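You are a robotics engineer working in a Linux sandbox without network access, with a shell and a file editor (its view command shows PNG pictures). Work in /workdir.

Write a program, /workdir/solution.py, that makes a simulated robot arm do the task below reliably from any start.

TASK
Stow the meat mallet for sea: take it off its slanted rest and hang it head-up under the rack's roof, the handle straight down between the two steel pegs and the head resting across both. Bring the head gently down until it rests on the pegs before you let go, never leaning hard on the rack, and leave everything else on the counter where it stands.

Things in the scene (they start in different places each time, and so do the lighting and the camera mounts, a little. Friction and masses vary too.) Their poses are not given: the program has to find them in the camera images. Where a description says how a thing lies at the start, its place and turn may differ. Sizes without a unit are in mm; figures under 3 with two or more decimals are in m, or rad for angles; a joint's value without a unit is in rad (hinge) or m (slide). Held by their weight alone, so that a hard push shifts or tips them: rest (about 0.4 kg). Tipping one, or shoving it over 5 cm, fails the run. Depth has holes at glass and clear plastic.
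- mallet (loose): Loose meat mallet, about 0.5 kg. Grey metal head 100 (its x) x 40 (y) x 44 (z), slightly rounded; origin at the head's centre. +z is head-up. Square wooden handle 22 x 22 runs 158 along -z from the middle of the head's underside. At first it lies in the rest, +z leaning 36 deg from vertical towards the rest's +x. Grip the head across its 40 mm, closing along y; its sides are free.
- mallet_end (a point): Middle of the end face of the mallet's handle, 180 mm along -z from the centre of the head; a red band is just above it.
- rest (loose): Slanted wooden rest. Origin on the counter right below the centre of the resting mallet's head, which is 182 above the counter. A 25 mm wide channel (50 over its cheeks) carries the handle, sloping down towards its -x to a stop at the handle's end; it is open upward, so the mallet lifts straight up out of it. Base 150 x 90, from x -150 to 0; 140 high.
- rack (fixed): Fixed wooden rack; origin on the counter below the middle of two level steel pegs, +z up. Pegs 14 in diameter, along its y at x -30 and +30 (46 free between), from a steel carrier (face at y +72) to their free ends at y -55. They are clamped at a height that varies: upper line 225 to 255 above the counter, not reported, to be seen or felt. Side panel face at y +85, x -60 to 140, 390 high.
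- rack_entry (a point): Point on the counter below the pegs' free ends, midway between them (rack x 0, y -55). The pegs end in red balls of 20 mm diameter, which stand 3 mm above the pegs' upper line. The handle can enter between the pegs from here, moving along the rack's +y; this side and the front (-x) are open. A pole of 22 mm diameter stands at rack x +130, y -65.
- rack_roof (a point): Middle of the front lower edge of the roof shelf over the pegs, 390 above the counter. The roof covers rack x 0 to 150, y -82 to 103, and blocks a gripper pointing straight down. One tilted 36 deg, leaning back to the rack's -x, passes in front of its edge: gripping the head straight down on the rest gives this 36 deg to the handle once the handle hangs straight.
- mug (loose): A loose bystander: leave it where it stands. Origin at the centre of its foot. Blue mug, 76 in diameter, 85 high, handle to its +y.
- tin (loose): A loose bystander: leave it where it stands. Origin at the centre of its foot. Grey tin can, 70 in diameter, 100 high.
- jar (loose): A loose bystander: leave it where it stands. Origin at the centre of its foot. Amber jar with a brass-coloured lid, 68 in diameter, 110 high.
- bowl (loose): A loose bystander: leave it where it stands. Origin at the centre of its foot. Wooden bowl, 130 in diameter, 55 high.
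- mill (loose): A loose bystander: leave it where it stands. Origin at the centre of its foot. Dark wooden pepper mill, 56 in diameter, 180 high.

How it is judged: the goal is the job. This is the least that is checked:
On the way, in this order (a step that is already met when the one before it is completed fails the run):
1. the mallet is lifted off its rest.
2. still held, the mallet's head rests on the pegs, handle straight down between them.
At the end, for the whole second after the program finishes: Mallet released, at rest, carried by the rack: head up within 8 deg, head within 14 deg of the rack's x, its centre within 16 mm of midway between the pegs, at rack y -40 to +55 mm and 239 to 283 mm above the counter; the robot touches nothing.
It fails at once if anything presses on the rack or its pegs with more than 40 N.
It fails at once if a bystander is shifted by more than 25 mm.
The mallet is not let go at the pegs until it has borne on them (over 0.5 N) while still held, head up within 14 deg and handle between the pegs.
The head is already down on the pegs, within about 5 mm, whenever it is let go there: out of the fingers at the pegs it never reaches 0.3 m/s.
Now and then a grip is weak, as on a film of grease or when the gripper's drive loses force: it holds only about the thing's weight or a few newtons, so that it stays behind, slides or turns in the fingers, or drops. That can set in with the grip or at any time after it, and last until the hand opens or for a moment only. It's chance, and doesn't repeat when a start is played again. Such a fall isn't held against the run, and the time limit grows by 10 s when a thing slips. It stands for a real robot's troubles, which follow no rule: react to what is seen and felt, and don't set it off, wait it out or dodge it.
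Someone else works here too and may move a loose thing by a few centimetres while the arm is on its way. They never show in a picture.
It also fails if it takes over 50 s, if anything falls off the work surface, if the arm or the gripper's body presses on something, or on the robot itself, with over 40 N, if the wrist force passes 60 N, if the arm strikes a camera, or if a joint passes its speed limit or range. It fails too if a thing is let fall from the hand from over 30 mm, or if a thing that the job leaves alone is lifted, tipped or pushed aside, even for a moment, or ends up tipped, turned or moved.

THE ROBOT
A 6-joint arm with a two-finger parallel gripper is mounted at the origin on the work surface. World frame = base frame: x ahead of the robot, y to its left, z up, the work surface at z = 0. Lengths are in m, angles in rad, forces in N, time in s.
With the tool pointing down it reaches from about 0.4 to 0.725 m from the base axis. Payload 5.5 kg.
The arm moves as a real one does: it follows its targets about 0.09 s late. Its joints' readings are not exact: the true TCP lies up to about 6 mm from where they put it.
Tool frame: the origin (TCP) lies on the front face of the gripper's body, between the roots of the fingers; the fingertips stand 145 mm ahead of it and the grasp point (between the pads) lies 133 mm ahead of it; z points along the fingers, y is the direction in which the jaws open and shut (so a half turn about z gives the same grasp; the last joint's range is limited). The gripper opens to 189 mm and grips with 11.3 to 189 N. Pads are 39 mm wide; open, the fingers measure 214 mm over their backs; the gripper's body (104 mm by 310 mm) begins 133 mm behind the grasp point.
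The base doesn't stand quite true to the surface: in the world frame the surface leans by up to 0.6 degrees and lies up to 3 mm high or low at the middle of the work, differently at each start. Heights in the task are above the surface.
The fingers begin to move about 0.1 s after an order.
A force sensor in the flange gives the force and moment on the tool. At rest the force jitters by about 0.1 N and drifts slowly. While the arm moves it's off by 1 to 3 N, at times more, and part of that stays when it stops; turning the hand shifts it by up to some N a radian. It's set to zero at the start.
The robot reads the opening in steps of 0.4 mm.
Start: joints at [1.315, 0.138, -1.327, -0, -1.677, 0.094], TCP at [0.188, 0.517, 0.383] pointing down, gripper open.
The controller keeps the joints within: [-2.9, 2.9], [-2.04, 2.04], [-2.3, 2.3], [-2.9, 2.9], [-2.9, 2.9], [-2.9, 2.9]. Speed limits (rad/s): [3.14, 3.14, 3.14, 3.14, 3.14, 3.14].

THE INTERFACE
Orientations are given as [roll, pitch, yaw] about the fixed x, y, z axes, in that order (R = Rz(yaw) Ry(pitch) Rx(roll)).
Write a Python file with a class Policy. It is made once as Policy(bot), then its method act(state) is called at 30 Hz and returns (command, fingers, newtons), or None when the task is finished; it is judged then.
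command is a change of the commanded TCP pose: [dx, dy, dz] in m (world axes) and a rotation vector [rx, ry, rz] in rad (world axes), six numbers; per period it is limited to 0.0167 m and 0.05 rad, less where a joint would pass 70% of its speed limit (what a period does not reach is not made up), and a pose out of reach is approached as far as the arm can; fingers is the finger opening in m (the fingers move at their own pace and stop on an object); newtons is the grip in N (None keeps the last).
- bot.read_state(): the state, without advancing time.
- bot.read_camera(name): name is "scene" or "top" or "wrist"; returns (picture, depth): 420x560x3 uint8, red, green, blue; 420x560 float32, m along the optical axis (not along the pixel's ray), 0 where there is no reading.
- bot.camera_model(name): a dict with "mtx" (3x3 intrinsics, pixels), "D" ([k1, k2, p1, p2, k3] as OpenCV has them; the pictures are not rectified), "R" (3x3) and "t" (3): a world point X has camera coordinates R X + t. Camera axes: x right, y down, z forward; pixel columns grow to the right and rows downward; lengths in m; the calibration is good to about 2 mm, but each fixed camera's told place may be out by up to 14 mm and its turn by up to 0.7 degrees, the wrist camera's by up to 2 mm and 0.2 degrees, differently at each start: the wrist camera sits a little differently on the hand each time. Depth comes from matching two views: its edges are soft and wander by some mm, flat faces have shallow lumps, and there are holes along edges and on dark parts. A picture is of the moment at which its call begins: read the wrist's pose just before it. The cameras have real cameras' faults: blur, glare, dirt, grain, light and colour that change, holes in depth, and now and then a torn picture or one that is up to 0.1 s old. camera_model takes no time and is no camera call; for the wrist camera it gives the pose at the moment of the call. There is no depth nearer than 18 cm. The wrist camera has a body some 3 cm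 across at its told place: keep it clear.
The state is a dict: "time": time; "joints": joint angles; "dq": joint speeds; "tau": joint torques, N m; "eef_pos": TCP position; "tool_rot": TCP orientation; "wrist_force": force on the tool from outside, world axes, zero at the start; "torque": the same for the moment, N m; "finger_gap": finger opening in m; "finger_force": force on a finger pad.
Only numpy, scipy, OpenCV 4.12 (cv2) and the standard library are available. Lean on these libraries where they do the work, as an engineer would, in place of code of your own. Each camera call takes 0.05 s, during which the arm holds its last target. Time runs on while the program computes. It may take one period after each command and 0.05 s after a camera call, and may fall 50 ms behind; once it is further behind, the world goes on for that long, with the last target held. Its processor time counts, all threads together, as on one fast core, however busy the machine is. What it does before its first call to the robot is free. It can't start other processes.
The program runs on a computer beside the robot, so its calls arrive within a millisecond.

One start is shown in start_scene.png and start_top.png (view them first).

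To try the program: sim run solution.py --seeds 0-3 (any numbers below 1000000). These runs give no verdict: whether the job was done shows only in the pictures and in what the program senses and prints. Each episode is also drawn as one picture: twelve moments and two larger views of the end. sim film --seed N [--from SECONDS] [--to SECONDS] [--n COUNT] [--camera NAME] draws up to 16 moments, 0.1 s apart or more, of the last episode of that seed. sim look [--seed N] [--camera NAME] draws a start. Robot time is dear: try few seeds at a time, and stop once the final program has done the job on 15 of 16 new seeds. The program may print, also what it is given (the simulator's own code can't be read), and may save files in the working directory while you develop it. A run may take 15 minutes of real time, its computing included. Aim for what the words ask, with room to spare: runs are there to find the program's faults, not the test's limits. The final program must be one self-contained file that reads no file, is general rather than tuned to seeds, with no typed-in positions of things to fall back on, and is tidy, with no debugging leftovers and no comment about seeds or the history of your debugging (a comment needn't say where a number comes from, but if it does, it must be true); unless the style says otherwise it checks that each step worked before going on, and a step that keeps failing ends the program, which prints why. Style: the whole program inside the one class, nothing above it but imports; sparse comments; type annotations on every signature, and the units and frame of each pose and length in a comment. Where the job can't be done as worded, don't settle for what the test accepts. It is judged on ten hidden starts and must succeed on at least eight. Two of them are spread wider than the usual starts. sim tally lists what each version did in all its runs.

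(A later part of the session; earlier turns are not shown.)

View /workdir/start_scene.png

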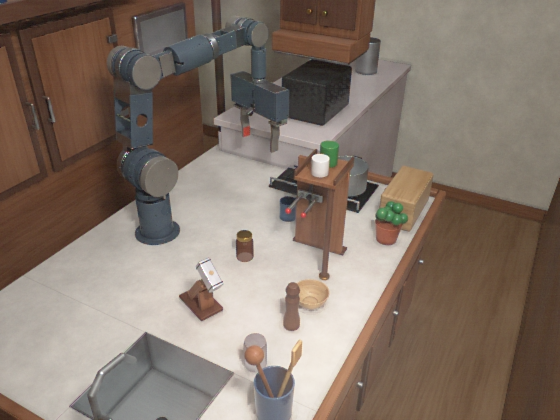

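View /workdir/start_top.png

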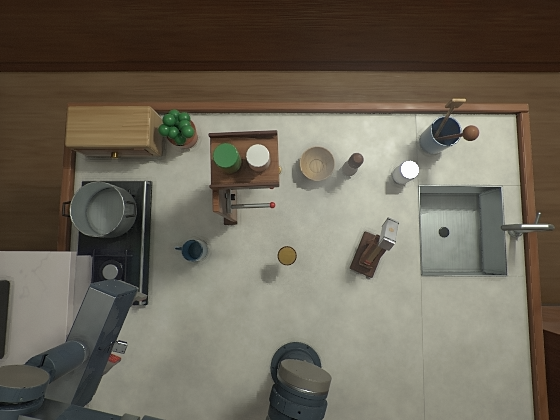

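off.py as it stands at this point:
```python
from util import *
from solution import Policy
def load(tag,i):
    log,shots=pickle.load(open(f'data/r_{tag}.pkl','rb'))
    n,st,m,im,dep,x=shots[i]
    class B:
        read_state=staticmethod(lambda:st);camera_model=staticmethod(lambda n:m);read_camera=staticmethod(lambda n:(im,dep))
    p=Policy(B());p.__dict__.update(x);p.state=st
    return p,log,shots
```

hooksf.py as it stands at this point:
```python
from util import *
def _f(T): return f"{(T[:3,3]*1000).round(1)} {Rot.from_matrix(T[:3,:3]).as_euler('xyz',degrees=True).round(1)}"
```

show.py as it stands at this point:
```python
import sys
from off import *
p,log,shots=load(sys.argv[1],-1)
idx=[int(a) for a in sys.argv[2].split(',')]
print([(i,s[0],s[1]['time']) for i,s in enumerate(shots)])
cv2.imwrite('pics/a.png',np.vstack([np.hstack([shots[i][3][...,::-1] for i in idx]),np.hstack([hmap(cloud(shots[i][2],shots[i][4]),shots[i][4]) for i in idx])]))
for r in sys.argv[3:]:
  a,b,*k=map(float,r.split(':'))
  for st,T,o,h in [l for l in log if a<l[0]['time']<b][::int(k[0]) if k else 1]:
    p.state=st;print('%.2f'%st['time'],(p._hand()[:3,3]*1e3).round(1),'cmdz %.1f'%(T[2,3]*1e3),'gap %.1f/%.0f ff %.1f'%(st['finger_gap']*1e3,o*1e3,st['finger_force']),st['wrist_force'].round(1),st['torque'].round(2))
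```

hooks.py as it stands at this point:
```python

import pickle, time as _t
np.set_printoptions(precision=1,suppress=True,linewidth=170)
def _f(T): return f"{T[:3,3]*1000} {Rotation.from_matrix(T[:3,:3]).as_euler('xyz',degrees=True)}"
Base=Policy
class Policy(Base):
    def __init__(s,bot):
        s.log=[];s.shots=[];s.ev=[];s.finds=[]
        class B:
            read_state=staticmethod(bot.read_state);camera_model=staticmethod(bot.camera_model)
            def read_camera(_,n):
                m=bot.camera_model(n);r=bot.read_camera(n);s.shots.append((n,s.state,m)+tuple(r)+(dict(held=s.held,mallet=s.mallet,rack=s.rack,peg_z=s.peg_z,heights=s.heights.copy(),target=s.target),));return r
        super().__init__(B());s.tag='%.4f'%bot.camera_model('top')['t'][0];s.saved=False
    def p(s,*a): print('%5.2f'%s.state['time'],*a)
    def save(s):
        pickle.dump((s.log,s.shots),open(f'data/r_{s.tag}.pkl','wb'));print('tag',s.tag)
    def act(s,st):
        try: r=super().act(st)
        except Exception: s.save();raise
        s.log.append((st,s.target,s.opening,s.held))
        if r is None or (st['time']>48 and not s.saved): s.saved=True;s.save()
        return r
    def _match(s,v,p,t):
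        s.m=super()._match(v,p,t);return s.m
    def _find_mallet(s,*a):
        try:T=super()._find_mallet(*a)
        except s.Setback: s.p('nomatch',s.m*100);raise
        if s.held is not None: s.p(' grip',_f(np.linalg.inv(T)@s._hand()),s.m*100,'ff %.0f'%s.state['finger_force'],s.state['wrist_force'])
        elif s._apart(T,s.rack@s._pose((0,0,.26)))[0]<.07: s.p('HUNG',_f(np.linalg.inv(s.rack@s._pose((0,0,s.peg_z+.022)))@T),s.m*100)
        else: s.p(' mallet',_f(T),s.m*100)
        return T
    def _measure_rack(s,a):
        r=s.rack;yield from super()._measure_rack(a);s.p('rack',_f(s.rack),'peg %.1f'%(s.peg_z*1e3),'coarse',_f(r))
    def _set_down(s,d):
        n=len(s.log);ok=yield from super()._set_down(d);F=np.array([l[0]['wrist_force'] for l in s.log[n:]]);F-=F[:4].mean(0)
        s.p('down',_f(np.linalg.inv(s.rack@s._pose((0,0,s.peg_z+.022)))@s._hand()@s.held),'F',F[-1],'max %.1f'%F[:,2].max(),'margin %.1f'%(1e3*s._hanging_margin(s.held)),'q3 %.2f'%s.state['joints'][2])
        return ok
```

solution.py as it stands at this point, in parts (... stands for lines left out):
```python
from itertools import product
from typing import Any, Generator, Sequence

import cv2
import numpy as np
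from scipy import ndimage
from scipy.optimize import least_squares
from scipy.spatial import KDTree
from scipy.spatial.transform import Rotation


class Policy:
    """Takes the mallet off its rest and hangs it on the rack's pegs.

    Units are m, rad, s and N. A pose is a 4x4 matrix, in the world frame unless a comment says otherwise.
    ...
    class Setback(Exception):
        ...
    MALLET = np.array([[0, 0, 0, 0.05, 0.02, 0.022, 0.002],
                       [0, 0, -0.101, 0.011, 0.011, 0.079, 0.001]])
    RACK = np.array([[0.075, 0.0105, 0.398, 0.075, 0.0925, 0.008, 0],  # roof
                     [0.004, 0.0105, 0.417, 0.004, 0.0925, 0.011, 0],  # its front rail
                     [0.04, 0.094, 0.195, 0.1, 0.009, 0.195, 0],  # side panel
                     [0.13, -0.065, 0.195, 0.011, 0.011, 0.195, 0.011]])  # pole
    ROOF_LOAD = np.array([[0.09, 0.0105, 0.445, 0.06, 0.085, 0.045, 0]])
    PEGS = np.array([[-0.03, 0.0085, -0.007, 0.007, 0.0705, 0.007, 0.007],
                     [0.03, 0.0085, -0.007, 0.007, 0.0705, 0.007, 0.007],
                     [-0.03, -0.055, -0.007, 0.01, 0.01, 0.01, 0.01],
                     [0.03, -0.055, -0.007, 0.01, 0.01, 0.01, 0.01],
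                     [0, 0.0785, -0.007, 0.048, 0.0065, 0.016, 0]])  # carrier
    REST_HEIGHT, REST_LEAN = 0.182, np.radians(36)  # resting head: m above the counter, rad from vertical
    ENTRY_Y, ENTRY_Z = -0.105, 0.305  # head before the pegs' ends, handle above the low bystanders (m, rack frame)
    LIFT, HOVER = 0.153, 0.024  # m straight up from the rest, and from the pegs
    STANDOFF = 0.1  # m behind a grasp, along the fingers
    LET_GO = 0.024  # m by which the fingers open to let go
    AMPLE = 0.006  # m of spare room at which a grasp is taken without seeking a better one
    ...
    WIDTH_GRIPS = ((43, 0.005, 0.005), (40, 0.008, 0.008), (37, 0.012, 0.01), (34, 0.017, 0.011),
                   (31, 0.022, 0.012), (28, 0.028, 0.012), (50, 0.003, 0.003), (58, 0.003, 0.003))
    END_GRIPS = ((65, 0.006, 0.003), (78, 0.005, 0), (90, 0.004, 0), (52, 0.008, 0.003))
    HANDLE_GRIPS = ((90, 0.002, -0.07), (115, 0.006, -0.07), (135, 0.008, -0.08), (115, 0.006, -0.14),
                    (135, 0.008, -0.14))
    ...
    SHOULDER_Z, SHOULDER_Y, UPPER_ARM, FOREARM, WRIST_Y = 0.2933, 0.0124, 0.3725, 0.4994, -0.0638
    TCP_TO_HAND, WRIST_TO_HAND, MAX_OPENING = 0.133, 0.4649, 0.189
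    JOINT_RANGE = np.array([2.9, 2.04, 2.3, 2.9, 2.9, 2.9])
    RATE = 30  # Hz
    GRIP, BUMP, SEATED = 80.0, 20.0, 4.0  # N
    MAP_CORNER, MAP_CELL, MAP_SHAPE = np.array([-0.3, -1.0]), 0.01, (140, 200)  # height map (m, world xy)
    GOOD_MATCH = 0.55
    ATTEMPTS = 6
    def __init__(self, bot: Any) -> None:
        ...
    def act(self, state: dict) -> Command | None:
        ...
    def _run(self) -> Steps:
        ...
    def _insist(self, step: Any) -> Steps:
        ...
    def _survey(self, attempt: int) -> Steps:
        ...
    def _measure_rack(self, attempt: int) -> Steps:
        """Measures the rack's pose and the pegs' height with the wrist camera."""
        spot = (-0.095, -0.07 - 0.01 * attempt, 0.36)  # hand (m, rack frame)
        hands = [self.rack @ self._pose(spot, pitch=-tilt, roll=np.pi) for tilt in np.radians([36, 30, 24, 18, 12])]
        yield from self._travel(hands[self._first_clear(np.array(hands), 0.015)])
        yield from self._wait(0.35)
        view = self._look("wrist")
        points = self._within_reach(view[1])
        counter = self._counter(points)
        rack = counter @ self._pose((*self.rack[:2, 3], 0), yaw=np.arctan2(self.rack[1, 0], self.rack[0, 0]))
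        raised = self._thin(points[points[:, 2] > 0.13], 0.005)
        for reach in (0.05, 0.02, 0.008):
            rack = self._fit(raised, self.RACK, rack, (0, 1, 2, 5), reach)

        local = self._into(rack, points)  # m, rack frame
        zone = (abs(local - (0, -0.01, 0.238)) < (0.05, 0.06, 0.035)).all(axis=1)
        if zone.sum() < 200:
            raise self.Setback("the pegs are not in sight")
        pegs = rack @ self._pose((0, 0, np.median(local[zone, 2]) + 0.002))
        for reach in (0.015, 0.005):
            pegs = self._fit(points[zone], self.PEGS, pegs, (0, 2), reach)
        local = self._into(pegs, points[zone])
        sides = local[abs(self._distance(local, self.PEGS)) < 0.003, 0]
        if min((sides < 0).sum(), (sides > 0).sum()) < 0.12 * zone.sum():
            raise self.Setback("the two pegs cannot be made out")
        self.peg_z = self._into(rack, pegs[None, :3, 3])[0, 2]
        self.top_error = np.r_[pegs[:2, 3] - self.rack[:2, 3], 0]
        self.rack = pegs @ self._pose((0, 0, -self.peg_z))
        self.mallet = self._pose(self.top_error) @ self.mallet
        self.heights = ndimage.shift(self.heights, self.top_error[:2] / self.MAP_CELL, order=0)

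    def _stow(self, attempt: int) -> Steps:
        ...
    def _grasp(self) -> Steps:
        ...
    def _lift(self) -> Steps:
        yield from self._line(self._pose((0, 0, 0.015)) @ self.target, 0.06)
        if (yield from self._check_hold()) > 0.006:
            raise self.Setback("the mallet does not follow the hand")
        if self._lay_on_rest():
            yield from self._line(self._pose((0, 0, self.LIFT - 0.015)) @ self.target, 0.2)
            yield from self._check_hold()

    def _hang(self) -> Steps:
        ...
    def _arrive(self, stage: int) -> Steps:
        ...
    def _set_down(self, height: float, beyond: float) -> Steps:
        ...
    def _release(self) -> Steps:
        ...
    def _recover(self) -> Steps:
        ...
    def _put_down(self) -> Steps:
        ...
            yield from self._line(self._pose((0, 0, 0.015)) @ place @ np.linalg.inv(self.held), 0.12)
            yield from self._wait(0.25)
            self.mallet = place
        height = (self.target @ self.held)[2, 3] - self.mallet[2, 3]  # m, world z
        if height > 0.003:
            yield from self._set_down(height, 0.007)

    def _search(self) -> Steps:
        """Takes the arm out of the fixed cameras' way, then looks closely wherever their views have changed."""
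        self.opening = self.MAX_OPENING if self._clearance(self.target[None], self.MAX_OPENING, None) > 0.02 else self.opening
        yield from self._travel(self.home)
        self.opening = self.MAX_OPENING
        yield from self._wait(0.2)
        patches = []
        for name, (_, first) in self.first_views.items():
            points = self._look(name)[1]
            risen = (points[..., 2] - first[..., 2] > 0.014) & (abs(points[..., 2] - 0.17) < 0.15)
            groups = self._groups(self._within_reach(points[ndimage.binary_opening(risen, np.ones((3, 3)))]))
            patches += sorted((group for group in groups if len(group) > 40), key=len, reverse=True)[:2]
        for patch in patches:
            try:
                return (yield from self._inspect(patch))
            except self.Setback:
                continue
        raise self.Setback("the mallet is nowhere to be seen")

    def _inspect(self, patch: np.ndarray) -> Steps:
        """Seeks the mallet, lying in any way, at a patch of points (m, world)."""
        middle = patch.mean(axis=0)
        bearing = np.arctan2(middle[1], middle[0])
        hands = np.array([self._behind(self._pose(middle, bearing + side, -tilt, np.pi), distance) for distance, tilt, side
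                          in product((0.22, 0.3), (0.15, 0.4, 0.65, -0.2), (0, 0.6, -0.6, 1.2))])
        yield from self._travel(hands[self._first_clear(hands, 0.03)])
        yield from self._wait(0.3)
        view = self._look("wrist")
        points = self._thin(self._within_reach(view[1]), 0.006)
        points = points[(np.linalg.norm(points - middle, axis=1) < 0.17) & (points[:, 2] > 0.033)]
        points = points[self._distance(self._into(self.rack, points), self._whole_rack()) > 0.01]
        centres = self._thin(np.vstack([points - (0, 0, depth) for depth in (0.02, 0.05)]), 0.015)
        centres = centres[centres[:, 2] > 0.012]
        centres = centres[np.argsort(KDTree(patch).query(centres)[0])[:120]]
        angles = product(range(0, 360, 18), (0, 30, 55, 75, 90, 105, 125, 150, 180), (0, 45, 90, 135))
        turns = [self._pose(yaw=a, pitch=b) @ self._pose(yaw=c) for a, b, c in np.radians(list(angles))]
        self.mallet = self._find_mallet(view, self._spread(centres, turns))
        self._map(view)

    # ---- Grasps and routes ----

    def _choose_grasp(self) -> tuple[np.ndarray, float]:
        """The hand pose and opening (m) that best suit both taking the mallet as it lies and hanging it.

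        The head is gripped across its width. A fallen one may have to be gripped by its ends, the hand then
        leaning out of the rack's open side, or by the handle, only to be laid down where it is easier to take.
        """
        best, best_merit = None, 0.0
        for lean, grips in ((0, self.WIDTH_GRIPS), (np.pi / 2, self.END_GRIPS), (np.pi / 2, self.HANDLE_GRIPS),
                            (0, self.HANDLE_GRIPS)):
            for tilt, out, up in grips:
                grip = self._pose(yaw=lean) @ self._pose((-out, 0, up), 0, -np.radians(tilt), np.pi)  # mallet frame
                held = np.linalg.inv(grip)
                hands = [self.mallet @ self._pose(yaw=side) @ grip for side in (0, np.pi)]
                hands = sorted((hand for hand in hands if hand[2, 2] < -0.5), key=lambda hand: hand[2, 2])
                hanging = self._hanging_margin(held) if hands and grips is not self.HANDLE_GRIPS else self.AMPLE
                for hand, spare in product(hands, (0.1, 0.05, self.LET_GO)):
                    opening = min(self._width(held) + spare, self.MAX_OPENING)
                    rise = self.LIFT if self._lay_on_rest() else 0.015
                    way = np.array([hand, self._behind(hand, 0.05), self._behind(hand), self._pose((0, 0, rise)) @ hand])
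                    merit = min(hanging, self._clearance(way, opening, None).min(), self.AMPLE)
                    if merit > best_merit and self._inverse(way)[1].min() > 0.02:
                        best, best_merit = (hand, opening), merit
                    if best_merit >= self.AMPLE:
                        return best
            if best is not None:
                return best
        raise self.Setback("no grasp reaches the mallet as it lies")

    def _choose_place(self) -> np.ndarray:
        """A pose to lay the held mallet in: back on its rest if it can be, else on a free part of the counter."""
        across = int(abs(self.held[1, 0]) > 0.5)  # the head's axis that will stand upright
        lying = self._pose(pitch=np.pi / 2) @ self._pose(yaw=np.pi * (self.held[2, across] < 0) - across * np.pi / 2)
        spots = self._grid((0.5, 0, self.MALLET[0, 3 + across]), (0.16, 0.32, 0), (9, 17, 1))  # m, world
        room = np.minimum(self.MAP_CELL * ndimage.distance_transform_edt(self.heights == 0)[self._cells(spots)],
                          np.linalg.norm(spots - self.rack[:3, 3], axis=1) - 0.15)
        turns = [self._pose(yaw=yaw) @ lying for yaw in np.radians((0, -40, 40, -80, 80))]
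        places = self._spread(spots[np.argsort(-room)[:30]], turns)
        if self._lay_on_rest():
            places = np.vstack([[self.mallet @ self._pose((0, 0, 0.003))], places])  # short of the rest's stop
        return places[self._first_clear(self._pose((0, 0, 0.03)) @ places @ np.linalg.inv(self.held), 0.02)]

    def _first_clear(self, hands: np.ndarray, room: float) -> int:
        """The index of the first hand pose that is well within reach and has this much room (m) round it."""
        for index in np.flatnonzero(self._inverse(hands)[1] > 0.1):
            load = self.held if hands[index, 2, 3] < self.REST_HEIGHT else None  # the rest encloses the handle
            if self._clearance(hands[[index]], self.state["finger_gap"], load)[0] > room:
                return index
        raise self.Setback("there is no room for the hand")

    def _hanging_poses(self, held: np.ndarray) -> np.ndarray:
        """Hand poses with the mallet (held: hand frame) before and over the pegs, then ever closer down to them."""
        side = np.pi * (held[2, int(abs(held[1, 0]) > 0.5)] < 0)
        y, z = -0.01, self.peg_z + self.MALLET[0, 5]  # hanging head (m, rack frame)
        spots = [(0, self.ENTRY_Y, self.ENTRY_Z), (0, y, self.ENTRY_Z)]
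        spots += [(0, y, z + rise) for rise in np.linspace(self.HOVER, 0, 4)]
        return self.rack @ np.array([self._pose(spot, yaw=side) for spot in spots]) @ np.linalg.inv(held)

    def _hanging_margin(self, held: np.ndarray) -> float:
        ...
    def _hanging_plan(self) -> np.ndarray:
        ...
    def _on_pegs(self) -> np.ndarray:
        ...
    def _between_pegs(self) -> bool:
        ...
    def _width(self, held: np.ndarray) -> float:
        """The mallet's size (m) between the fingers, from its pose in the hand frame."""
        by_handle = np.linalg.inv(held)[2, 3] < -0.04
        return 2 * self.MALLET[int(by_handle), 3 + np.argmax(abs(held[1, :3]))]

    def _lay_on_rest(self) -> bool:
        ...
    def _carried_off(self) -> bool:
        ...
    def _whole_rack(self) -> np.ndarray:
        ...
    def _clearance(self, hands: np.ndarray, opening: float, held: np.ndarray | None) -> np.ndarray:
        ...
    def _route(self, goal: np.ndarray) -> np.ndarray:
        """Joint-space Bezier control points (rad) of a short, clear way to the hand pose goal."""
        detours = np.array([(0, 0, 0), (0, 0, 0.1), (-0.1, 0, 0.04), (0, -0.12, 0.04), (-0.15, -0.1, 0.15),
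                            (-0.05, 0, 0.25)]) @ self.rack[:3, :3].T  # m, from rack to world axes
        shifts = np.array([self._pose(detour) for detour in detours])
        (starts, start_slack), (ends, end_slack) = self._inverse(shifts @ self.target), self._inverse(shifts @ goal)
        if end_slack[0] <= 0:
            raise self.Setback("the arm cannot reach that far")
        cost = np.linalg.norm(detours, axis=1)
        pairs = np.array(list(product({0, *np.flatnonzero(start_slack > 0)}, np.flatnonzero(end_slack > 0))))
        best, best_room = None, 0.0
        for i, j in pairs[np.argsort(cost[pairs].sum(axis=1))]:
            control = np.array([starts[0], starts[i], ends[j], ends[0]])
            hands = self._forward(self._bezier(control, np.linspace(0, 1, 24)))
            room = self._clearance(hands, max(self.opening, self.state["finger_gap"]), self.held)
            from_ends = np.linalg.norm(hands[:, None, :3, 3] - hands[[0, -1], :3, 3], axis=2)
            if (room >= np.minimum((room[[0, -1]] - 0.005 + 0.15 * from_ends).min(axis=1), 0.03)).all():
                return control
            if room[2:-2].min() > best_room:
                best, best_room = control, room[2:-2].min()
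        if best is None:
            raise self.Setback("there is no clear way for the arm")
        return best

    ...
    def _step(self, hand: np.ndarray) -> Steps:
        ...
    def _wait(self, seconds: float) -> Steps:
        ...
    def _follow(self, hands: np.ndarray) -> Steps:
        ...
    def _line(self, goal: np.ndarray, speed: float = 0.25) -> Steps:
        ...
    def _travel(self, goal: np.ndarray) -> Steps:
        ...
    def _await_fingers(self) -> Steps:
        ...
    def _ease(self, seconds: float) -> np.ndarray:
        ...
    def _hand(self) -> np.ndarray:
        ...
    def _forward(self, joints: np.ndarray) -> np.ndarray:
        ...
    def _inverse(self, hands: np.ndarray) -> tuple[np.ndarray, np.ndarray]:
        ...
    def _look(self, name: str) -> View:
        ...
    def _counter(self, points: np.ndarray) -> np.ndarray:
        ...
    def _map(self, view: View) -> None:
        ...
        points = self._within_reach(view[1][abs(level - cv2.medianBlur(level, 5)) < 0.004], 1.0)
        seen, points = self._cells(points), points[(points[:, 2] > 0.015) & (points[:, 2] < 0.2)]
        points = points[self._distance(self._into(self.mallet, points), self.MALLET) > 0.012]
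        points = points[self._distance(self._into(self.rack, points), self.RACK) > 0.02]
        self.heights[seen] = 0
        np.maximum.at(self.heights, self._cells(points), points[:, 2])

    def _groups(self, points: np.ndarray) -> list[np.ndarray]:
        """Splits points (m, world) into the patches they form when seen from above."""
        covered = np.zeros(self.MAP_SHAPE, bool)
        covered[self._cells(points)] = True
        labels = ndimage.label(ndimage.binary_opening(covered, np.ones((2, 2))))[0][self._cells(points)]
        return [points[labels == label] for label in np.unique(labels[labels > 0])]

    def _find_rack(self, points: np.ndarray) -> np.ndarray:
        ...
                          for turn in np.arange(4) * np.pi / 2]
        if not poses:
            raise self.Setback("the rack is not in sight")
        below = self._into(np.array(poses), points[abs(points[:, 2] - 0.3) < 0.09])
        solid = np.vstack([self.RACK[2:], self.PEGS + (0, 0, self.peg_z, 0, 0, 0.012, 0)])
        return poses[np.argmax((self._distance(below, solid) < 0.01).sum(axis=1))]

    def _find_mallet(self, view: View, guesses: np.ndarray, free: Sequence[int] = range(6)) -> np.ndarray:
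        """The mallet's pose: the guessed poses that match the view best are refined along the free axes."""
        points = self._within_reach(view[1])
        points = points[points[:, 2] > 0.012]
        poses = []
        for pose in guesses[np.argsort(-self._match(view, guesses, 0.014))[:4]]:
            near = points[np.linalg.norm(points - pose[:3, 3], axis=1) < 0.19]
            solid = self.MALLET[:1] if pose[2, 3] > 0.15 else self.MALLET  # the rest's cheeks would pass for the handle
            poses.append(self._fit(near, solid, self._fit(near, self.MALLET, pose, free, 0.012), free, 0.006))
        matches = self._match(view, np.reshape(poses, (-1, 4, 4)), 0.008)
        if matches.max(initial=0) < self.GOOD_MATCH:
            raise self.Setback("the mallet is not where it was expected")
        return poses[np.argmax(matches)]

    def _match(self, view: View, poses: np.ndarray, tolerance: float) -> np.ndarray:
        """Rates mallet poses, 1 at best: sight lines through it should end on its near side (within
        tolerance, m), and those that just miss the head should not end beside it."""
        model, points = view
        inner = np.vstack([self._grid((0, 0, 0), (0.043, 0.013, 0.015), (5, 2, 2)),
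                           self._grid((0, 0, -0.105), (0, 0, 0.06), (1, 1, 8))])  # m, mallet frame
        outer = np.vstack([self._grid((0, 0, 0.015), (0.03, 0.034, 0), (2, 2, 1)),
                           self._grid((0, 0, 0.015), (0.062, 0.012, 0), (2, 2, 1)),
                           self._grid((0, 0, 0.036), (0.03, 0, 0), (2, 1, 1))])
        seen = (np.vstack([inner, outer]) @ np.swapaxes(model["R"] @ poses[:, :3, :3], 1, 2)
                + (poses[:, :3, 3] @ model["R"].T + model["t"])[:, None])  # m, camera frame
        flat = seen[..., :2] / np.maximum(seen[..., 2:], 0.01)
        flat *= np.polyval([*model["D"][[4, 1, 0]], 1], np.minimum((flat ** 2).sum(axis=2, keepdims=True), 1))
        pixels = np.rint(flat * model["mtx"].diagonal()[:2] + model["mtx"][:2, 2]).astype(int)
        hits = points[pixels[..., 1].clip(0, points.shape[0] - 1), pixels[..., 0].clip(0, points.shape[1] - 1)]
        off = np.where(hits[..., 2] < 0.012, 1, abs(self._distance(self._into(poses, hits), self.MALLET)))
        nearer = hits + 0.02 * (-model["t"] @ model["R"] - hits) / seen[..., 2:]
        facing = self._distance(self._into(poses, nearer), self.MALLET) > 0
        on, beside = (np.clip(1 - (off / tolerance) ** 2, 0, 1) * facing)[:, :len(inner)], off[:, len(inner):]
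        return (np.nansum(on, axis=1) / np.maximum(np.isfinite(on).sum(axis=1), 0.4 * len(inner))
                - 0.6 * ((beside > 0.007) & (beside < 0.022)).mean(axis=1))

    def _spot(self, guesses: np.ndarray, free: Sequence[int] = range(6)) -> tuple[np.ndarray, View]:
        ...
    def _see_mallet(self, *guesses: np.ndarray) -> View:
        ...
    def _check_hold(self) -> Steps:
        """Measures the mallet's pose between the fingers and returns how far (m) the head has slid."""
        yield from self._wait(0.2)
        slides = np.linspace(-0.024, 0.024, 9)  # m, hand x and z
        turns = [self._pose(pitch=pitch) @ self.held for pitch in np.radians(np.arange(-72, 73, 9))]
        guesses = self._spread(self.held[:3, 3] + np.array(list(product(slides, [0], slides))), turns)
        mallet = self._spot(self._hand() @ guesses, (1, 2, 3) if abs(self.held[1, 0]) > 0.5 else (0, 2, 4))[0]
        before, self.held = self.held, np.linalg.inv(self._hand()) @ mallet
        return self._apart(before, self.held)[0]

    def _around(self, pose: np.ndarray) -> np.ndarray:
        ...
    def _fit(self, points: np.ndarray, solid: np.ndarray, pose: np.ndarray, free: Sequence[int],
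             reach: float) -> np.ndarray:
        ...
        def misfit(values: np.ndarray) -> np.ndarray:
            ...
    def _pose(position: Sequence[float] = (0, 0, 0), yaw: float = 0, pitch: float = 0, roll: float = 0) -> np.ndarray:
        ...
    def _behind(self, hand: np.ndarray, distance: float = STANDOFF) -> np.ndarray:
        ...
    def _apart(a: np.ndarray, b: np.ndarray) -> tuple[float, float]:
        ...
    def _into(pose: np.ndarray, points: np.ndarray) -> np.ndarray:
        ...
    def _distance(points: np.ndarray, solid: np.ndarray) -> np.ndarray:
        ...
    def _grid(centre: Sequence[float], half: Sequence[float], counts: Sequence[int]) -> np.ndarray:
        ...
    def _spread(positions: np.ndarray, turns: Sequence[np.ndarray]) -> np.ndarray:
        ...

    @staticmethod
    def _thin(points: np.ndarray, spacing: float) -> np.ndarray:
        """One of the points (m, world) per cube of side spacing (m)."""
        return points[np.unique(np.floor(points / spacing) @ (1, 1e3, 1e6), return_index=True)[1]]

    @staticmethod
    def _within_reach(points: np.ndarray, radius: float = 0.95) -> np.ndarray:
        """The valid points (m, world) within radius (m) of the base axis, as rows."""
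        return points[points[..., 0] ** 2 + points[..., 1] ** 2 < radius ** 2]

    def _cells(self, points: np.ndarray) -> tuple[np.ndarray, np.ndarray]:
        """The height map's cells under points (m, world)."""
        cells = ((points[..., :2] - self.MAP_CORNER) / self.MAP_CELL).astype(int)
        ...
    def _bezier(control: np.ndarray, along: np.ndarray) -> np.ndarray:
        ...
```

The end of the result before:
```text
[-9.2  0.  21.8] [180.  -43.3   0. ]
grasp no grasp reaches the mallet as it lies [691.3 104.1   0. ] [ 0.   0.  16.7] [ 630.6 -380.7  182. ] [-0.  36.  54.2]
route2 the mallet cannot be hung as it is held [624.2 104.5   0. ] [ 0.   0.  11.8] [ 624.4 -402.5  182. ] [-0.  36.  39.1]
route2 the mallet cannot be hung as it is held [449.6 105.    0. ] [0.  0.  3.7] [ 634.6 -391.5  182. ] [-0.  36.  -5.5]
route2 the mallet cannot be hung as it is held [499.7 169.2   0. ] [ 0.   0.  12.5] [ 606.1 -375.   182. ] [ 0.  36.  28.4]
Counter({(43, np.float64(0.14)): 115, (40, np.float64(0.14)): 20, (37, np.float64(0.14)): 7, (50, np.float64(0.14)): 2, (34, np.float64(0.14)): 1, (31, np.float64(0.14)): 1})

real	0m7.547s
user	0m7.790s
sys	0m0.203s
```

```bash
cd /workdir; cat > t2.py <<'E'
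from off import *
import time,collections
from hooksf import _f
p,log,shots=load('0.0347',6);rng=np.random.default_rng(0);p.home=log[0][1];C=collections.Counter()
def cycle(d):
    global st
    p.held=None;p.state=dict(p.state,finger_gap=.189)
    st='grasp';g,p.opening=p._choose_grasp();st='route1';p._route(p._behind(g))
    p.held=np.linalg.inv(g)@p.mallet;p.target=p._pose((0,0,.015))@g;p.opening=0;w=p.state['finger_gap']=p._width(p.held)
    if p._hanging_margin(p.held)>0: st='route2';p._route(p._hanging_plan()[0]);return '%.0f'%(w*1e3)
    if d: return 'loop'
    st='place';pl=p._choose_place();h=pl@np.linalg.inv(p.held);assert h[2,2]<-.5;st='route3';p._route(p._pose((0,0,p.LIFT))@h);p.mallet=pl;p.target=p._behind(h)
    return 'H>'+cycle(1)
for k in range(150):
    kind=['flat','flat','flat','end','top'][k%5]
    while 1:
        x,y,a=rng.uniform(.35,.72),rng.uniform(-.4,.2),rng.uniform(-3.14,3.14)
        p.mallet={'flat':p._pose((x,y,.02),a,np.pi/2)@p._pose(yaw=np.pi/2),'end':p._pose((x,y,.05),a,np.pi/2),'top':p._pose((x,y,.022),a,np.pi)}[kind]
        pts=p._into(np.linalg.inv(p.mallet),np.vstack([p._grid(b[:3],b[3:6],(5,5,12)) for b in p.MALLET]))
        if p.heights[p._cells(pts)].max()==0:break
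    p.target=p._behind(p._pose((.45,-.15,.03),0,-.15,np.pi),.25);t=time.time()
    try:r=cycle(0)
    except p.Setback as e:r='FAIL '+st
    C[kind,r]+=1
    if time.time()-t>1:print('slow',time.time()-t)
for k in sorted(C):print(k,C[k])
E
python3 t2.py
(cat solution.py hooks.py inject.py; echo "PLAN={'0.0347':(2.9,12),'0.0779':(1.5,12),'0.0404':(5.4,12)}") > devi.py; sim run devi.py --seeds 9-11
```

```text
('end', '40') 1
('end', 'FAIL grasp') 5
('end', 'FAIL route2') 4
('end', 'H>loop') 20
('flat', '100') 42
('flat', 'FAIL grasp') 17
('flat', 'FAIL route2') 6
('flat', 'H>100') 25
('top', 'FAIL grasp') 2
('top', 'FAIL route3') 5
('top', 'H>100') 16
('top', 'H>loop') 7
seed 9: ran (26.47 s, 3.65 s of it while the program computed)
  peaks (forces smoothed over 0.04 s; joint_speed as a share of its limit): {'wrist_N': 6.57, 'joint_speed': 0.53}
  printed:
     0.05  mallet [ 524.5 -370.4  181.6] [ -3.   34.7 -21. ] [83.4 84.3 83.4 84.6]
     2.46 rack [598.8 171.2  -1.1] [-0.8  0.5  0.6] peg 224.6 coarse [618.7 179.    0. ] [ 0.   0.  -0.2]
     4.64  mallet [ 514.3 -373.2  183.6] [ -0.2  36.7 -19. ] [98.4 98.6 98.1 98.1]
     5.66  mallet [ 514.5 -373.8  183.9] [ -0.2  36.6 -18.6] [99.5 99.4 99.4 99.5]
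     7.24  grip [-4.6  0.   4.5] [180.  -43.1   0. ] [99.4 99.4 99.4 99.4] ff 80 [-2.5 -1.2 -5.2]
     8.59  grip [-4.8 -0.   4.5] [180.  -43.2   0. ] [99.3 99.3 99.3 99.3] ff 80 [-3.1 -1.1 -4.8]
     9.57 INJECT [ -56.1 -357.4  371. ] [174.4 -19.2 -12.7]
    10.2 s: the mallet slipped out of the fingers; trying again.
    11.51 nomatch [-19.6 -12.3  -0.6  -6. ]
    11.61 nomatch [-10.6 -16.3 -14.5  -6. ]
    16.52 nomatch [38.9 38.9 38.9 38.9]
    19.80 nomatch [16.1 22.1 20.4 18.4]
    21.68 nomatch [12.6 12.6 12.6 12.6]
    23.65 nomatch [25.3 23.3 26.9 22.3]
    23.6 s: the mallet is nowhere to be seen; trying again.
    24.46 nomatch [13.8 15.   0.   0. ]
    24.51 nomatch [20.2 18.3  0.   0. ]
    24.5 s: there is no clear way for the arm; trying again.
    24.62 nomatch [0. 7. 0. 0.]
    24.68 nomatch [ 0.  15.1  0.  15.1]
    24.7 s: there is no clear way for the arm; trying again.
    24.78 nomatch [  2.4 -12.   13.4  16.5]
    24.83 nomatch [ 0. 20.  0.  0.]
    24.8 s: there is no clear way for the arm; trying again.
    24.98 nomatch [13.9 14.   0.   0. ]
    25.03 nomatch [13.3 12.8  0.   0. ]
    Giving up: there is no clear way for the arm.
    tag 0.0347
seed 10: ran (24.81 s, 3.17 s of it while the program computed)
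  peaks (forces smoothed over 0.04 s; joint_speed as a share of its limit): {'wrist_N': 7.37, 'joint_speed': 0.31}
  printed:
     0.05  mallet [ 495.4 -357.2  181. ] [ -0.3  35.1 -35.5] [92.7 92.7 96.6 92.7]
     2.41 rack [592.9 223.9  -0.1] [-0.3  0.7  8.6] peg 233.1 coarse [596.9 230.6   0. ] [0.  0.  6.3]
     4.66  mallet [ 502.5 -357.5  181.1] [ -0.2  37.  -33.8] [99.5 99.6 99.5 99.4]
     5.71  mallet [ 502.3 -359.   181.4] [  0.3  37.  -33.3] [99.5 99.4 99.4 99.5]
     7.29  grip [-4.6 -0.   4. ] [180.  -42.9   0. ] [99.5 99.5 99.5 99.5] ff 80 [ 1.7  0.6 -5.8]
     8.21 INJECT [-180.4 -563.7  310.8] [-179.1   -6.4  -42.1]
     8.64 nomatch [16.3 12.8 15.   0. ]
     8.69 nomatch [15.8  6.7 -2.8 11. ]
    8.7 s: the mallet is not where it was expected; trying again.
    8.8 s: the mallet slipped out of the fingers; trying again.
    10.14 nomatch [ 0.  11.7  4.2 18.1]
    10.19 nomatch [ 0.6  4.9 20.8 10.3]
    18.81 nomatch [47.7 47.7 47.7 47.7]
    20.45 nomatch [54.2 54.2 54.2 54.2]
    22.01  mallet [ 578.  -428.7   20.4] [  0.3  -1.1 143.4] [57.6 57.6 57.6 57.6]
    22.0 s: no grasp reaches the mallet as it lies; trying again.
    22.95  mallet [ 575.3 -425.4   20.5] [  0.4  -1.5 147.5] [60.8 52.3 52.4 60.6]
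    22.9 s: no grasp reaches the mallet as it lies; trying again.
    23.12  mallet [ 578.4 -428.3   20.3] [ -0.3  -1.2 144.5] [52.6 63.3 52.6 60.1]
    23.1 s: no grasp reaches the mallet as it lies; trying again.
    23.30  mallet [ 579.5 -429.6   20.5] [ -0.   -1.  143.6] [61.8 56.5 65.7 55.8]
    Giving up: no grasp reaches the mallet as it lies.
    tag 0.0779
seed 11: stopped at 13.79 s: the program stopped with an error, or used up its computing time (13.79 s, 0.19 s of it while the program computed)
  peaks (forces smoothed over 0.04 s; joint_speed as a share of its limit): {'wrist_N': 11.62, 'joint_speed': 0.43}
  printed:
    Traceback (most recent call last):
      File "/workdir/devi.py", line 826, in act
        r=super().act(st)
      File "/workdir/devi.py", line 801, in act
        try: r=super().act(st)
               ~~~~~~~~~~~^^^^
      File "/workdir/devi.py", line 85, in act
        return next(self.steps, None)
      File "/workdir/devi.py", line 94, in _run
        yield from self._insist(self._stow)
      File "/workdir/devi.py", line 102, in _insist
        return (yield from step(attempt))
                ^^^^^^^^^^^^^^^^^^^^^^^^
      File "/workdir/devi.py", line 157, in _stow
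        yield from self._hang()
      File "/workdir/devi.py", line 216, in _hang
        if not (yield from self._set_down(self.HOVER, 0.008)):
                           ~~~~~~~~~~~~~~^^^^^^^^^^^^^^^^^^^
    TypeError: Policy._set_down() takes 2 positional arguments but 3 were given
     0.05  mallet [ 482.2 -303.6  181.3] [ -1.5  35.5 -16.7] [89.5 89.5 89.5 89.5]
     2.33 rack [492.2 336.1  -4.4] [-1.  -0.1 -2. ] peg 238.4 coarse [483.6 335.5   0. ] [ 0.   0.  -1.8]
     4.94  mallet [ 492.2 -296.3  180.1] [ -0.9  36.1 -17. ] [99.7 99.4 99.4 99.4]
     5.99  mallet [ 492.5 -296.6  180.1] [ -0.7  36.1 -17.2] [99.2 99.1 99.2 99.1]
     7.58  grip [-4.7 -0.   4.4] [180.  -43.1   0. ] [99.4 99.4 99.4 99.4] ff 80 [-1.6  1.3 -4.6]
     8.93  grip [-4.6 -0.   4.5] [180.  -43.1   0. ] [99.4 99.4 99.4 99.4] ff 80 [-1.3  1.3 -4.6]
    11.47  grip [-4.7  0.   4.4] [180. -43.   0.] [99.5 99.4 99.5 99.5] ff 80 [-2.7  1.  -5.7]
    12.39 INJECT [ -4.5 -22.5 307. ] [179.7 -43.    0.2]
    13.06  grip [-1.4  0.  31.1] [180.  -43.2   0. ] [99.3 99.3 99.3 99.3] ff 80 [-5.2  1.4  9.8]
    13.74  grip [-1.4 -0.  31.2] [180.  -43.3   0. ] [99.3 99.3 99.3 99.3] ff 80 [-2.6  0.3 -6.1]
    tag 0.0404
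seed 9 drawn, picture: /workdir/pics/film_21_9.png
seed 10 drawn, picture: /workdir/pics/film_21_10.png
seed 11 drawn, picture: /workdir/pics/film_21_11.png
3 run
```

```bash
cd /workdir; sed -i 's/def _set_down(s,d)/def _set_down(s,*d)/; s/_set_down(d)/_set_down(*d)/' hooks.py; python3 show.py 0.0779 10,12,14; cp pics/a.png pics/b.png; python3 show.py 0.0347 9,11,12
```

View /workdir/pics/a.png

View /workdir/pics/b.png

```text
[(0, 'top', 0.0), (1, 'scene', 0.05), (2, 'wrist', 2.4083), (3, 'wrist', 4.6583), (4, 'wrist', 5.7083), (5, 'wrist', 7.2917), (6, 'wrist', 8.6417), (7, 'wrist', 8.6917), (8, 'wrist', 10.1417), (9, 'wrist', 10.1917), (10, 'top', 14.4417), (11, 'scene', 14.4917), (12, 'wrist', 18.8083), (13, 'wrist', 20.45), (14, 'wrist', 22.0083), (15, 'wrist', 22.95), (16, 'wrist', 23.125), (17, 'wrist', 23.3)]
[(0, 'top', 0.0), (1, 'scene', 0.05), (2, 'wrist', 2.4583), (3, 'wrist', 4.6417), (4, 'wrist', 5.6583), (5, 'wrist', 7.2417), (6, 'wrist', 8.5917), (7, 'wrist', 11.5083), (8, 'wrist', 11.6083), (9, 'top', 13.9917), (10, 'scene', 14.0417), (11, 'wrist', 16.525), (12, 'wrist', 19.8), (13, 'wrist', 21.675), (14, 'wrist', 23.65), (15, 'wrist', 24.4583), (16, 'wrist', 24.5083), (17, 'wrist', 24.625), (18, 'wrist', 24.675), (19, 'wrist', 24.7833), (20, 'wrist', 24.8333), (21, 'wrist', 24.9833), (22, 'wrist', 25.0333)]
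```

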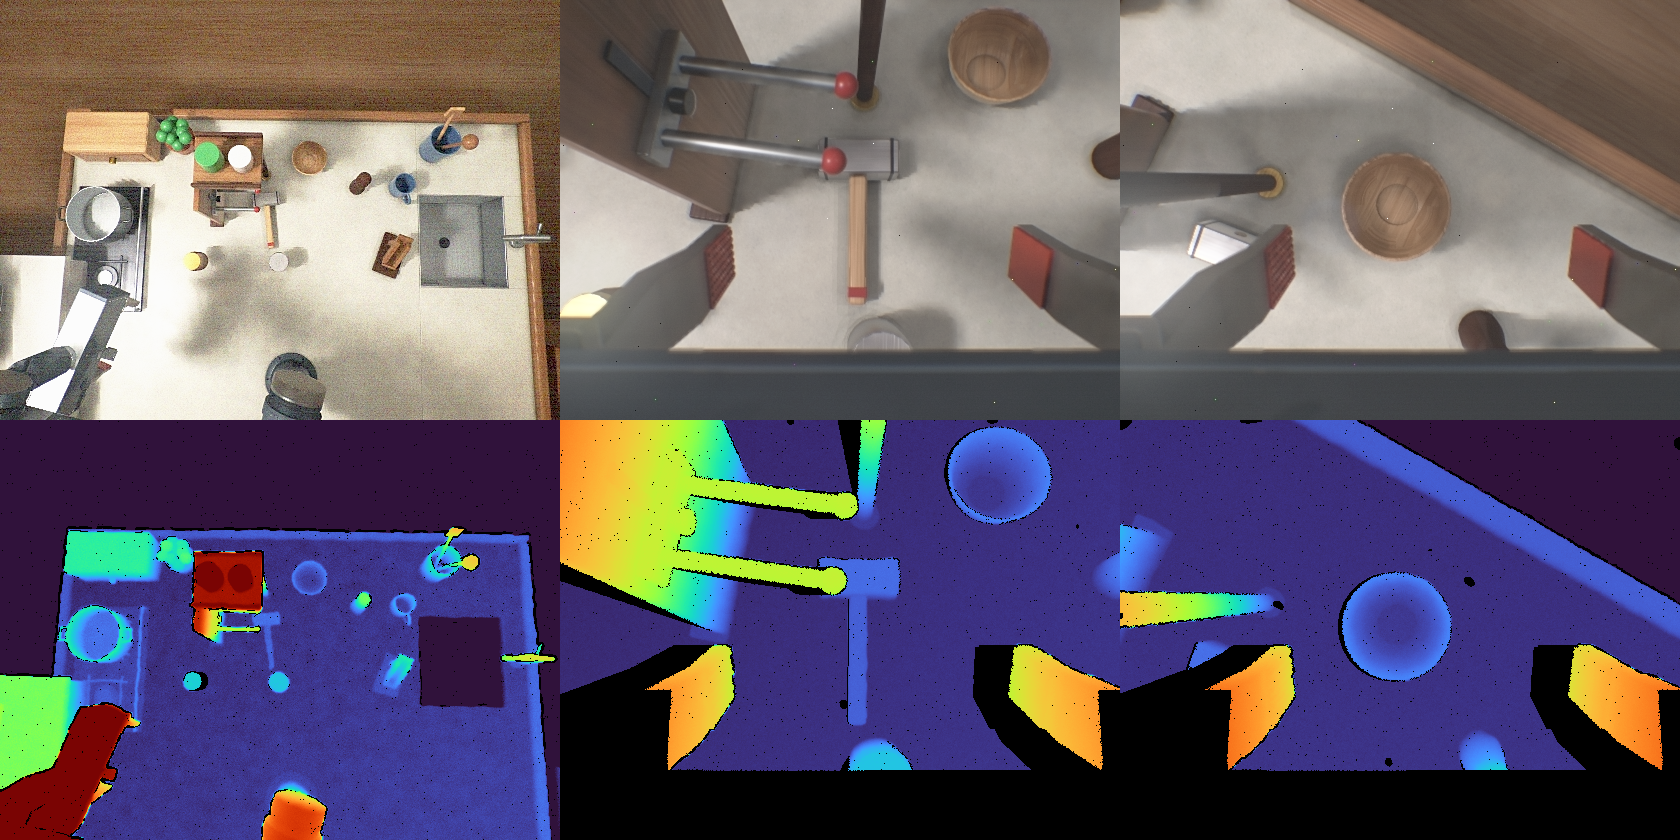

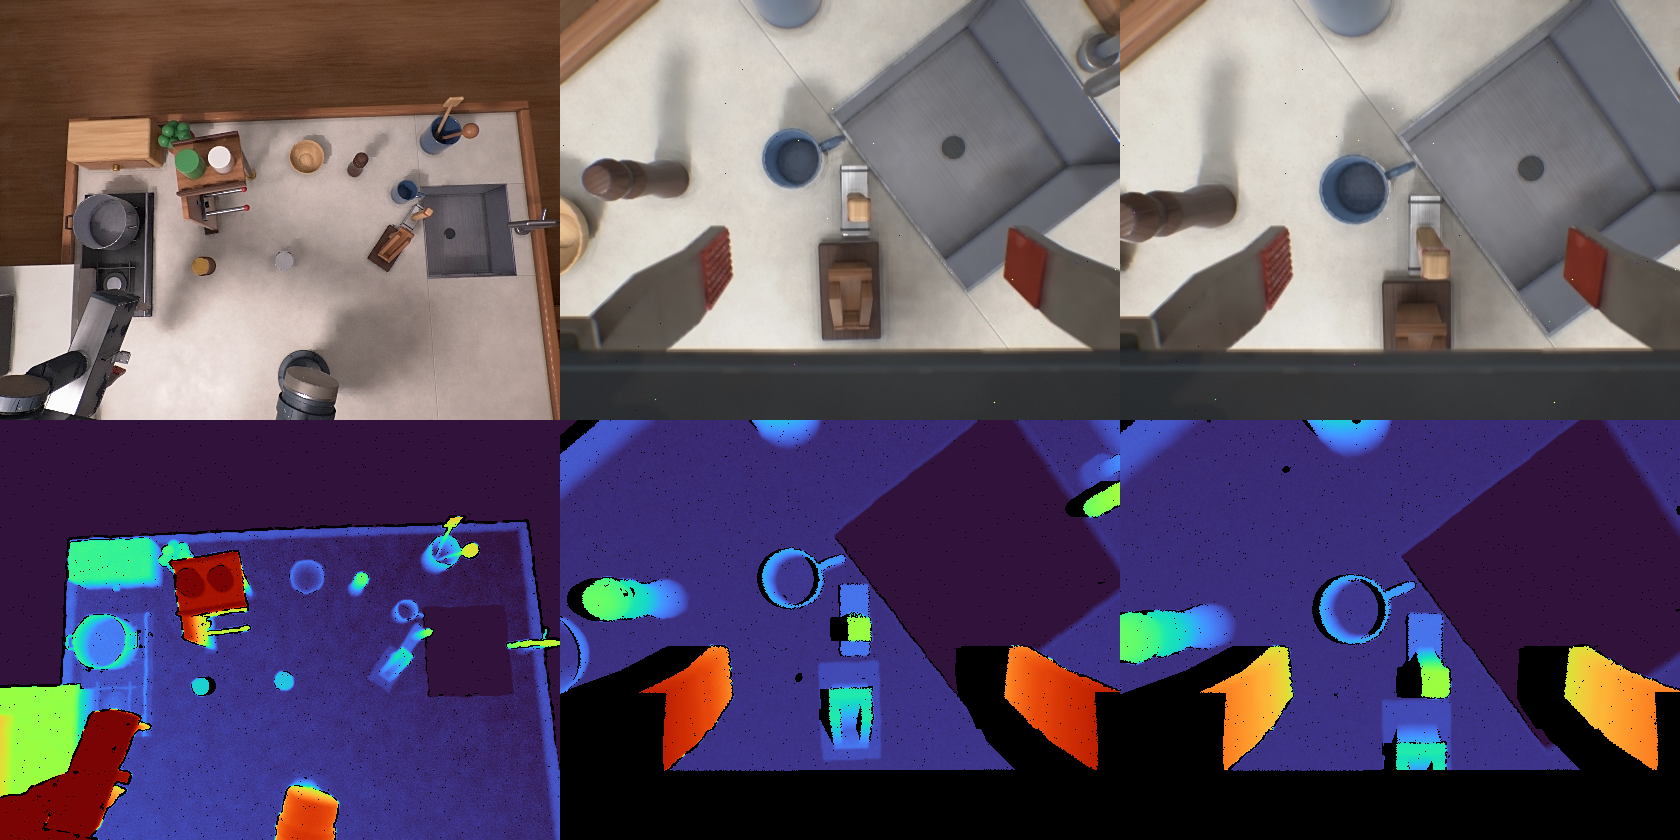

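```bash
cd /workdir; python3 - <<'E'
s=open('/workdir/solution.py').read()
def rep(a,b,n=1):
    global s
    assert s.count(a)==n,(s.count(a),a)
    s=s.replace(a,b)
def body(name,nxt,new):
    global s
    a=s.index(f"    def {name}(");b=s.index(nxt,a)
    s=s[:a]+new+s[b:]
body("_search","    # ---- Grasps",'''    def _search(self) -> Steps:
        """Looks closely wherever the fixed cameras' views have changed. Failing that, clears their view."""
        patches = []
        for name, (_, first) in self.first_views.items():
            points = self._look(name)[1]
            risen = (points[..., 2] - first[..., 2] > 0.014) & (abs(points[..., 2] - 0.12) < 0.1)
            points = self._within_reach(points[ndimage.binary_opening(risen, np.ones((3, 3)))])
            patches += self._groups(points[np.hypot(points[:, 0], points[:, 1]) > 0.2])
        for patch in sorted((patch for patch in patches if len(patch) > 40), key=len, reverse=True)[:3]:
            try:
                return (yield from self._inspect(patch.mean(axis=0)))
            except self.Setback:
                continue
        yield from self._travel(self.home)
        yield from self._wait(0.3)
        raise self.Setback("the mallet is nowhere to be seen")

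    def _inspect(self, spot: np.ndarray) -> Steps:
        """Seeks the mallet, lying in any way, near a spot (m, world)."""
        bearing = np.arctan2(spot[1], spot[0])
        hands = np.array([self._behind(self._pose(spot, bearing + side, -tilt, np.pi), distance) for distance, tilt, side
                          in product((0.24, 0.32), (0.3, 0.1, 0.6, -0.2), (0, 0.6, -0.6, 1.2))])
        yield from self._travel(hands[self._first_clear(hands, 0.03, self.MAX_OPENING)])
        self.opening = self.MAX_OPENING
        yield from self._await_fingers()
        yield from self._wait(0.1)
        view = self._look("wrist")
        points = self._thin(self._loose(self._solid_points(view)), 0.004)
        guesses = []
        for group in self._groups(points[np.linalg.norm(points - spot, axis=1) < 0.2]):
            if len(group) > 100 and np.linalg.norm(group - spot, axis=1).min() < 0.07:
                guesses += self._explain(group)
        self.mallet = self._find_mallet(view, np.reshape(guesses, (-1, 4, 4)))
        self._map(view)

''')
rep("""    def _find_mallet(""",'''    def _explain(self, points: np.ndarray) -> list[np.ndarray]:
        """Mallet poses above the counter that each account for many of these points (m, world)."""
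        centres = self._thin(np.vstack([points - (0, 0, depth) for depth in (0.02, 0.05)]), 0.016)
        centres = centres[centres[:, 2] > 0.012]
        angles = product(range(0, 360, 18), (0, 30, 55, 75, 90, 105, 125, 150, 180), (0, 45, 90, 135))
        turns = [self._pose(yaw=a, pitch=b) @ self._pose(yaw=c) for a, b, c in np.radians(list(angles))]
        poses = self._spread(centres[::len(centres) // 100 + 1], turns)
        poses = poses[self._lowest(poses) > -0.012]
        off = abs(self._distance(self._into(poses, points[::len(points) // 40]), self.MALLET))
        poses = poses[np.argsort(np.minimum(off, 0.015).sum(axis=1))[:400]]
        kinds = np.rint(np.c_[poses[:, :3, 3] / 0.04, 1.5 * poses[:, :3, 2], 1.5 * abs(poses[:, :3, 0])])
        firsts = np.sort(np.unique(kinds.astype(int), axis=0, return_index=True)[1])[:25]
        return [self._fit(points, self.MALLET, pose, range(6), 0.025) for pose in poses[firsts]]

    def _lowest(self, poses: np.ndarray) -> np.ndarray:
        """The height (m, world) of the mallet's lowest point in each pose."""
        up = poses[:, 2, :3]
        return poses[:, 2, 3] + (up @ self.MALLET[:, :3].T - abs(up) @ self.MALLET[:, 3:6].T).min(axis=1)

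    def _find_mallet(''')
rep("""(beside < 0.022)).mean(axis=1))""","""(beside < 0.022)).mean(axis=1) - (self._lowest(poses) < -0.025))""")
body("_map","    def _groups",'''    def _solid_points(self, view: View) -> np.ndarray:
        """A view's points (m, world) without the strays along edges."""
        level = np.nan_to_num(view[1][..., 2]).astype(np.float32)
        return self._within_reach(view[1][abs(level - cv2.medianBlur(level, 5)) < 0.004])

    def _loose(self, points: np.ndarray) -> np.ndarray:
        """Those of the points (m, world) that belong to things on the counter other than the rack."""
        points = points[(points[:, 2] > 0.015) & (points[:, 2] < 0.21)]
        return points[self._distance(self._into(self.rack, points), self._whole_rack()) > 0.02]

    def _map(self, view: View) -> None:
        """Enters the heights of the loose things in view, other than the mallet."""
        points = self._solid_points(view)
        self.heights[self._cells(points[points[:, 2] < 0.015])] = 0
        points = self._loose(points)
        points = points[self._distance(self._into(self.mallet, points), self.MALLET) > 0.012]
        np.maximum.at(self.heights, self._cells(points), points[:, 2])

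''')
rep("from scipy.spatial import KDTree\n","")
rep("""def _within_reach(points: np.ndarray, radius: float = 0.95) -> np.ndarray:
        \"\"\"The valid points (m, world) within radius (m) of the base axis, as rows.\"\"\"""","""def _within_reach(points: np.ndarray) -> np.ndarray:
        \"\"\"The valid points (m, world) in the arm's surroundings, as rows.\"\"\"""")
rep("< radius ** 2","< 0.98 ** 2")
rep("self._first_clear(np.array(hands), 0.015)","self._first_clear(np.array(hands), 0.015, self.opening)")
body("_choose_place","    def _hanging_poses",'''    def _grip_pose(self, lean: float, tilt: float, out: float, up: float) -> np.ndarray:
        """The hand's pose in the mallet frame for a grip from the tables, turned by lean (rad) about the handle."""
        return self._pose(yaw=lean) @ self._pose((-out, 0, up), 0, -np.radians(tilt), np.pi)

    def _choose_place(self) -> np.ndarray:
        """A pose to lay the held mallet in: back on its rest if it can be, else on a free part of the counter."""
        back = self.mallet @ self._pose((0, 0, 0.003))  # short of the rest's stop
        hands = np.array([back, self._pose((0, 0, self.LIFT)) @ back]) @ np.linalg.inv(self.held)
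        if self._lay_on_rest() and min(*self._inverse(hands)[1], *self._clearance(hands, self.span, None)) > 0.004:
            return back
        ends = self._across_x(self.held)
        side = np.pi * (self.held[2, ends] < 0)
        spots = self._grid((0.5, 0, self.MALLET[0, 3 + ends]), (0.16, 0.32, 0), (9, 17, 1))  # m, world
        room = np.minimum(self.MAP_CELL * ndimage.distance_transform_edt(self.heights == 0)[self._cells(spots)],
                          np.linalg.norm(spots - self.rack[:3, 3], axis=1) - 0.2)
        turns = [self._pose(yaw=yaw, pitch=np.pi / 2) @ self._pose(yaw=side - ends * np.pi / 2)
                 for yaw in np.radians((0, -35, 35, -70, 70, -105, 105, -135, 135))]
        places = self._spread(spots[np.argsort(-room)[:30]], turns)
        regrips = places @ self._grip_pose(side + ends * np.pi / 2, *(self.END_GRIPS if ends else self.WIDTH_GRIPS)[0])
        places = places[(self._inverse(regrips)[1] > 0.15) & (self._inverse(self._behind(regrips))[1] > 0.1)
                        & (self._clearance(self._behind(regrips, 0.01), 0.15, None) > 0.01)]
        hands = self._pose((0, 0, 0.03)) @ places @ np.linalg.inv(self.held)
        return places[self._first_clear(hands, 0.02, self.span + self.LET_GO)]

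    def _first_clear(self, hands: np.ndarray, room: float, opening: float) -> int:
        """The index of the first hand pose well within reach that has this much room (m) at this opening (m)."""
        for index in np.flatnonzero(self._inverse(hands)[1] > 0.1):
            if self._clearance(hands[[index]], opening, self.held)[0] > room:
                return index
        raise self.Setback("there is no room for the hand")

''')
rep("""                grip = self._pose(yaw=lean) @ self._pose((-out, 0, up), 0, -np.radians(tilt), np.pi)  # mallet frame""","""                grip = self._grip_pose(lean, *row)""")
rep("for tilt, out, up in grips:","for row in grips:")
rep("int(abs(held[1, 0]) > 0.5)","self._across_x(held)")
rep("if abs(self.held[1, 0]) > 0.5 else","if self._across_x(self.held) else")
rep("3 + np.argmax(abs(held[1, :3]))]\n",'''4 - self._across_x(held)]

    @staticmethod
    def _across_x(held: np.ndarray) -> int:
        """1 if the fingers close along the x of a mallet held so (hand frame), 0 if along its y."""
        return int(abs(held[1, 0]) > 0.5)
''')
rep("""        if self._lay_on_rest():
            yield from self._line(self._pose((0, 0, self.LIFT - 0.015)) @ self.target, 0.2)
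""","""        way = np.array([self._pose((0, 0, rise)) @ self.target for rise in np.linspace(0, self.LIFT - 0.015, 8)])
        if self._lay_on_rest() or min(*self._inverse(way)[1], *self._clearance(way, self.span, self.held)) > 0.004:
            yield from self._line(way[-1], 0.2)
""")
a=s.index("        shifts = np.array([self._pose(detour)");b=s.index("        pairs = np.array(list(product({0")
s=s[:a]+'''        hub = self.rack @ self._pose((-0.15, -0.25, 0.45), 0, -0.3, np.pi)  # hand high before the rack's open corner
        vias = [np.array([*(self._pose(detour) @ end for detour in detours), hub]) for end in (self.target, goal)]
        (starts, start_slack), (ends, end_slack) = map(self._inverse, vias)
        if end_slack[0] <= 0:
            raise self.Setback("the arm cannot reach that far")
        cost = np.r_[np.linalg.norm(detours, axis=1), 0.4]
'''+s[b:]
open('/workdir/solution.py','w').write(s)
t=open('t2.py').read()
t=t.replace("    if p._hanging_margin","""    way=np.array([p._pose((0,0,r))@p.target for r in np.linspace(0,p.LIFT-.015,8)]);p.span=w
    if min(*p._inverse(way)[1],*p._clearance(way,w,p.held))>.004:p.target=way[-1]
    if p._hanging_margin""")
open('t2.py','w').write(t)
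E
cp data/r_0.0347.pkl data/r_flat.pkl; cp data/r_0.0779.pkl data/r_up.pkl
cat > t3.py <<'E'
from off import *
import time
from hooksf import _f
for tag,i,spot in (('flat',11,(.57,.07,.035)),('up',12,(.58,-.43,.1)),('up',13,(.58,-.43,.1)),('up',14,(.58,-.43,.1)),('flat',12,(.74,-.08,.03)),('flat',11,(.42,.05,.1))):
    p,log,shots=load(tag,i)
    p._travel=p._wait=p._await_fingers=lambda *a:iter(())
    m0=p._match
    def mm(*a): p.m=m0(*a);return p.m
    p._match=mm;t=time.process_time()
    try: list(p._inspect(np.array(spot)));print(_f(p.mallet))
    except p.Setback as e:print(e)
    print(tag,i,p.m,time.process_time()-t)
E
OMP_NUM_THREADS=1 python3 t3.py; python3 t2.py
```

```text
[633.7 104.   17.4] [90.6  0.6 98.1]
flat 11 [0.833 0.833 0.833 0.833] 0.408294717
[ 548.  -406.    20.6] [179.9   0.8 -35.3]
up 12 [0.9863 0.9863 0.9894 0.9894] 0.7210818270000001
[ 547.9 -406.3   20.5] [179.7   0.6 -35.7]
up 13 [0.9847 0.9847 0.9847 0.9847] 0.37562135399999996
[ 548.2 -406.6   20.9] [-180.     0.8  -36.7]
up 14 [0.9905 0.9905 0.9905 0.9905] 0.355575757
the mallet is not where it was expected
flat 12 [0.1405 0.1022 0.1543 0.1025] 0.45788866399999995
[421.   51.1  50. ] [111.3  89.4  49.2]
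flat 11 [0.9667 0.9667 0.9682 0.9682] 0.40422323400000026
('end', '40') 3
('end', 'FAIL grasp') 5
('end', 'FAIL route2') 2
('end', 'H>40') 20
('flat', '100') 50
('flat', 'FAIL grasp') 15
('flat', 'FAIL route2') 3
('flat', 'H>100') 22
('top', 'FAIL grasp') 2
('top', 'H>100') 17
('top', 'H>40') 6
('top', 'H>loop') 5
```

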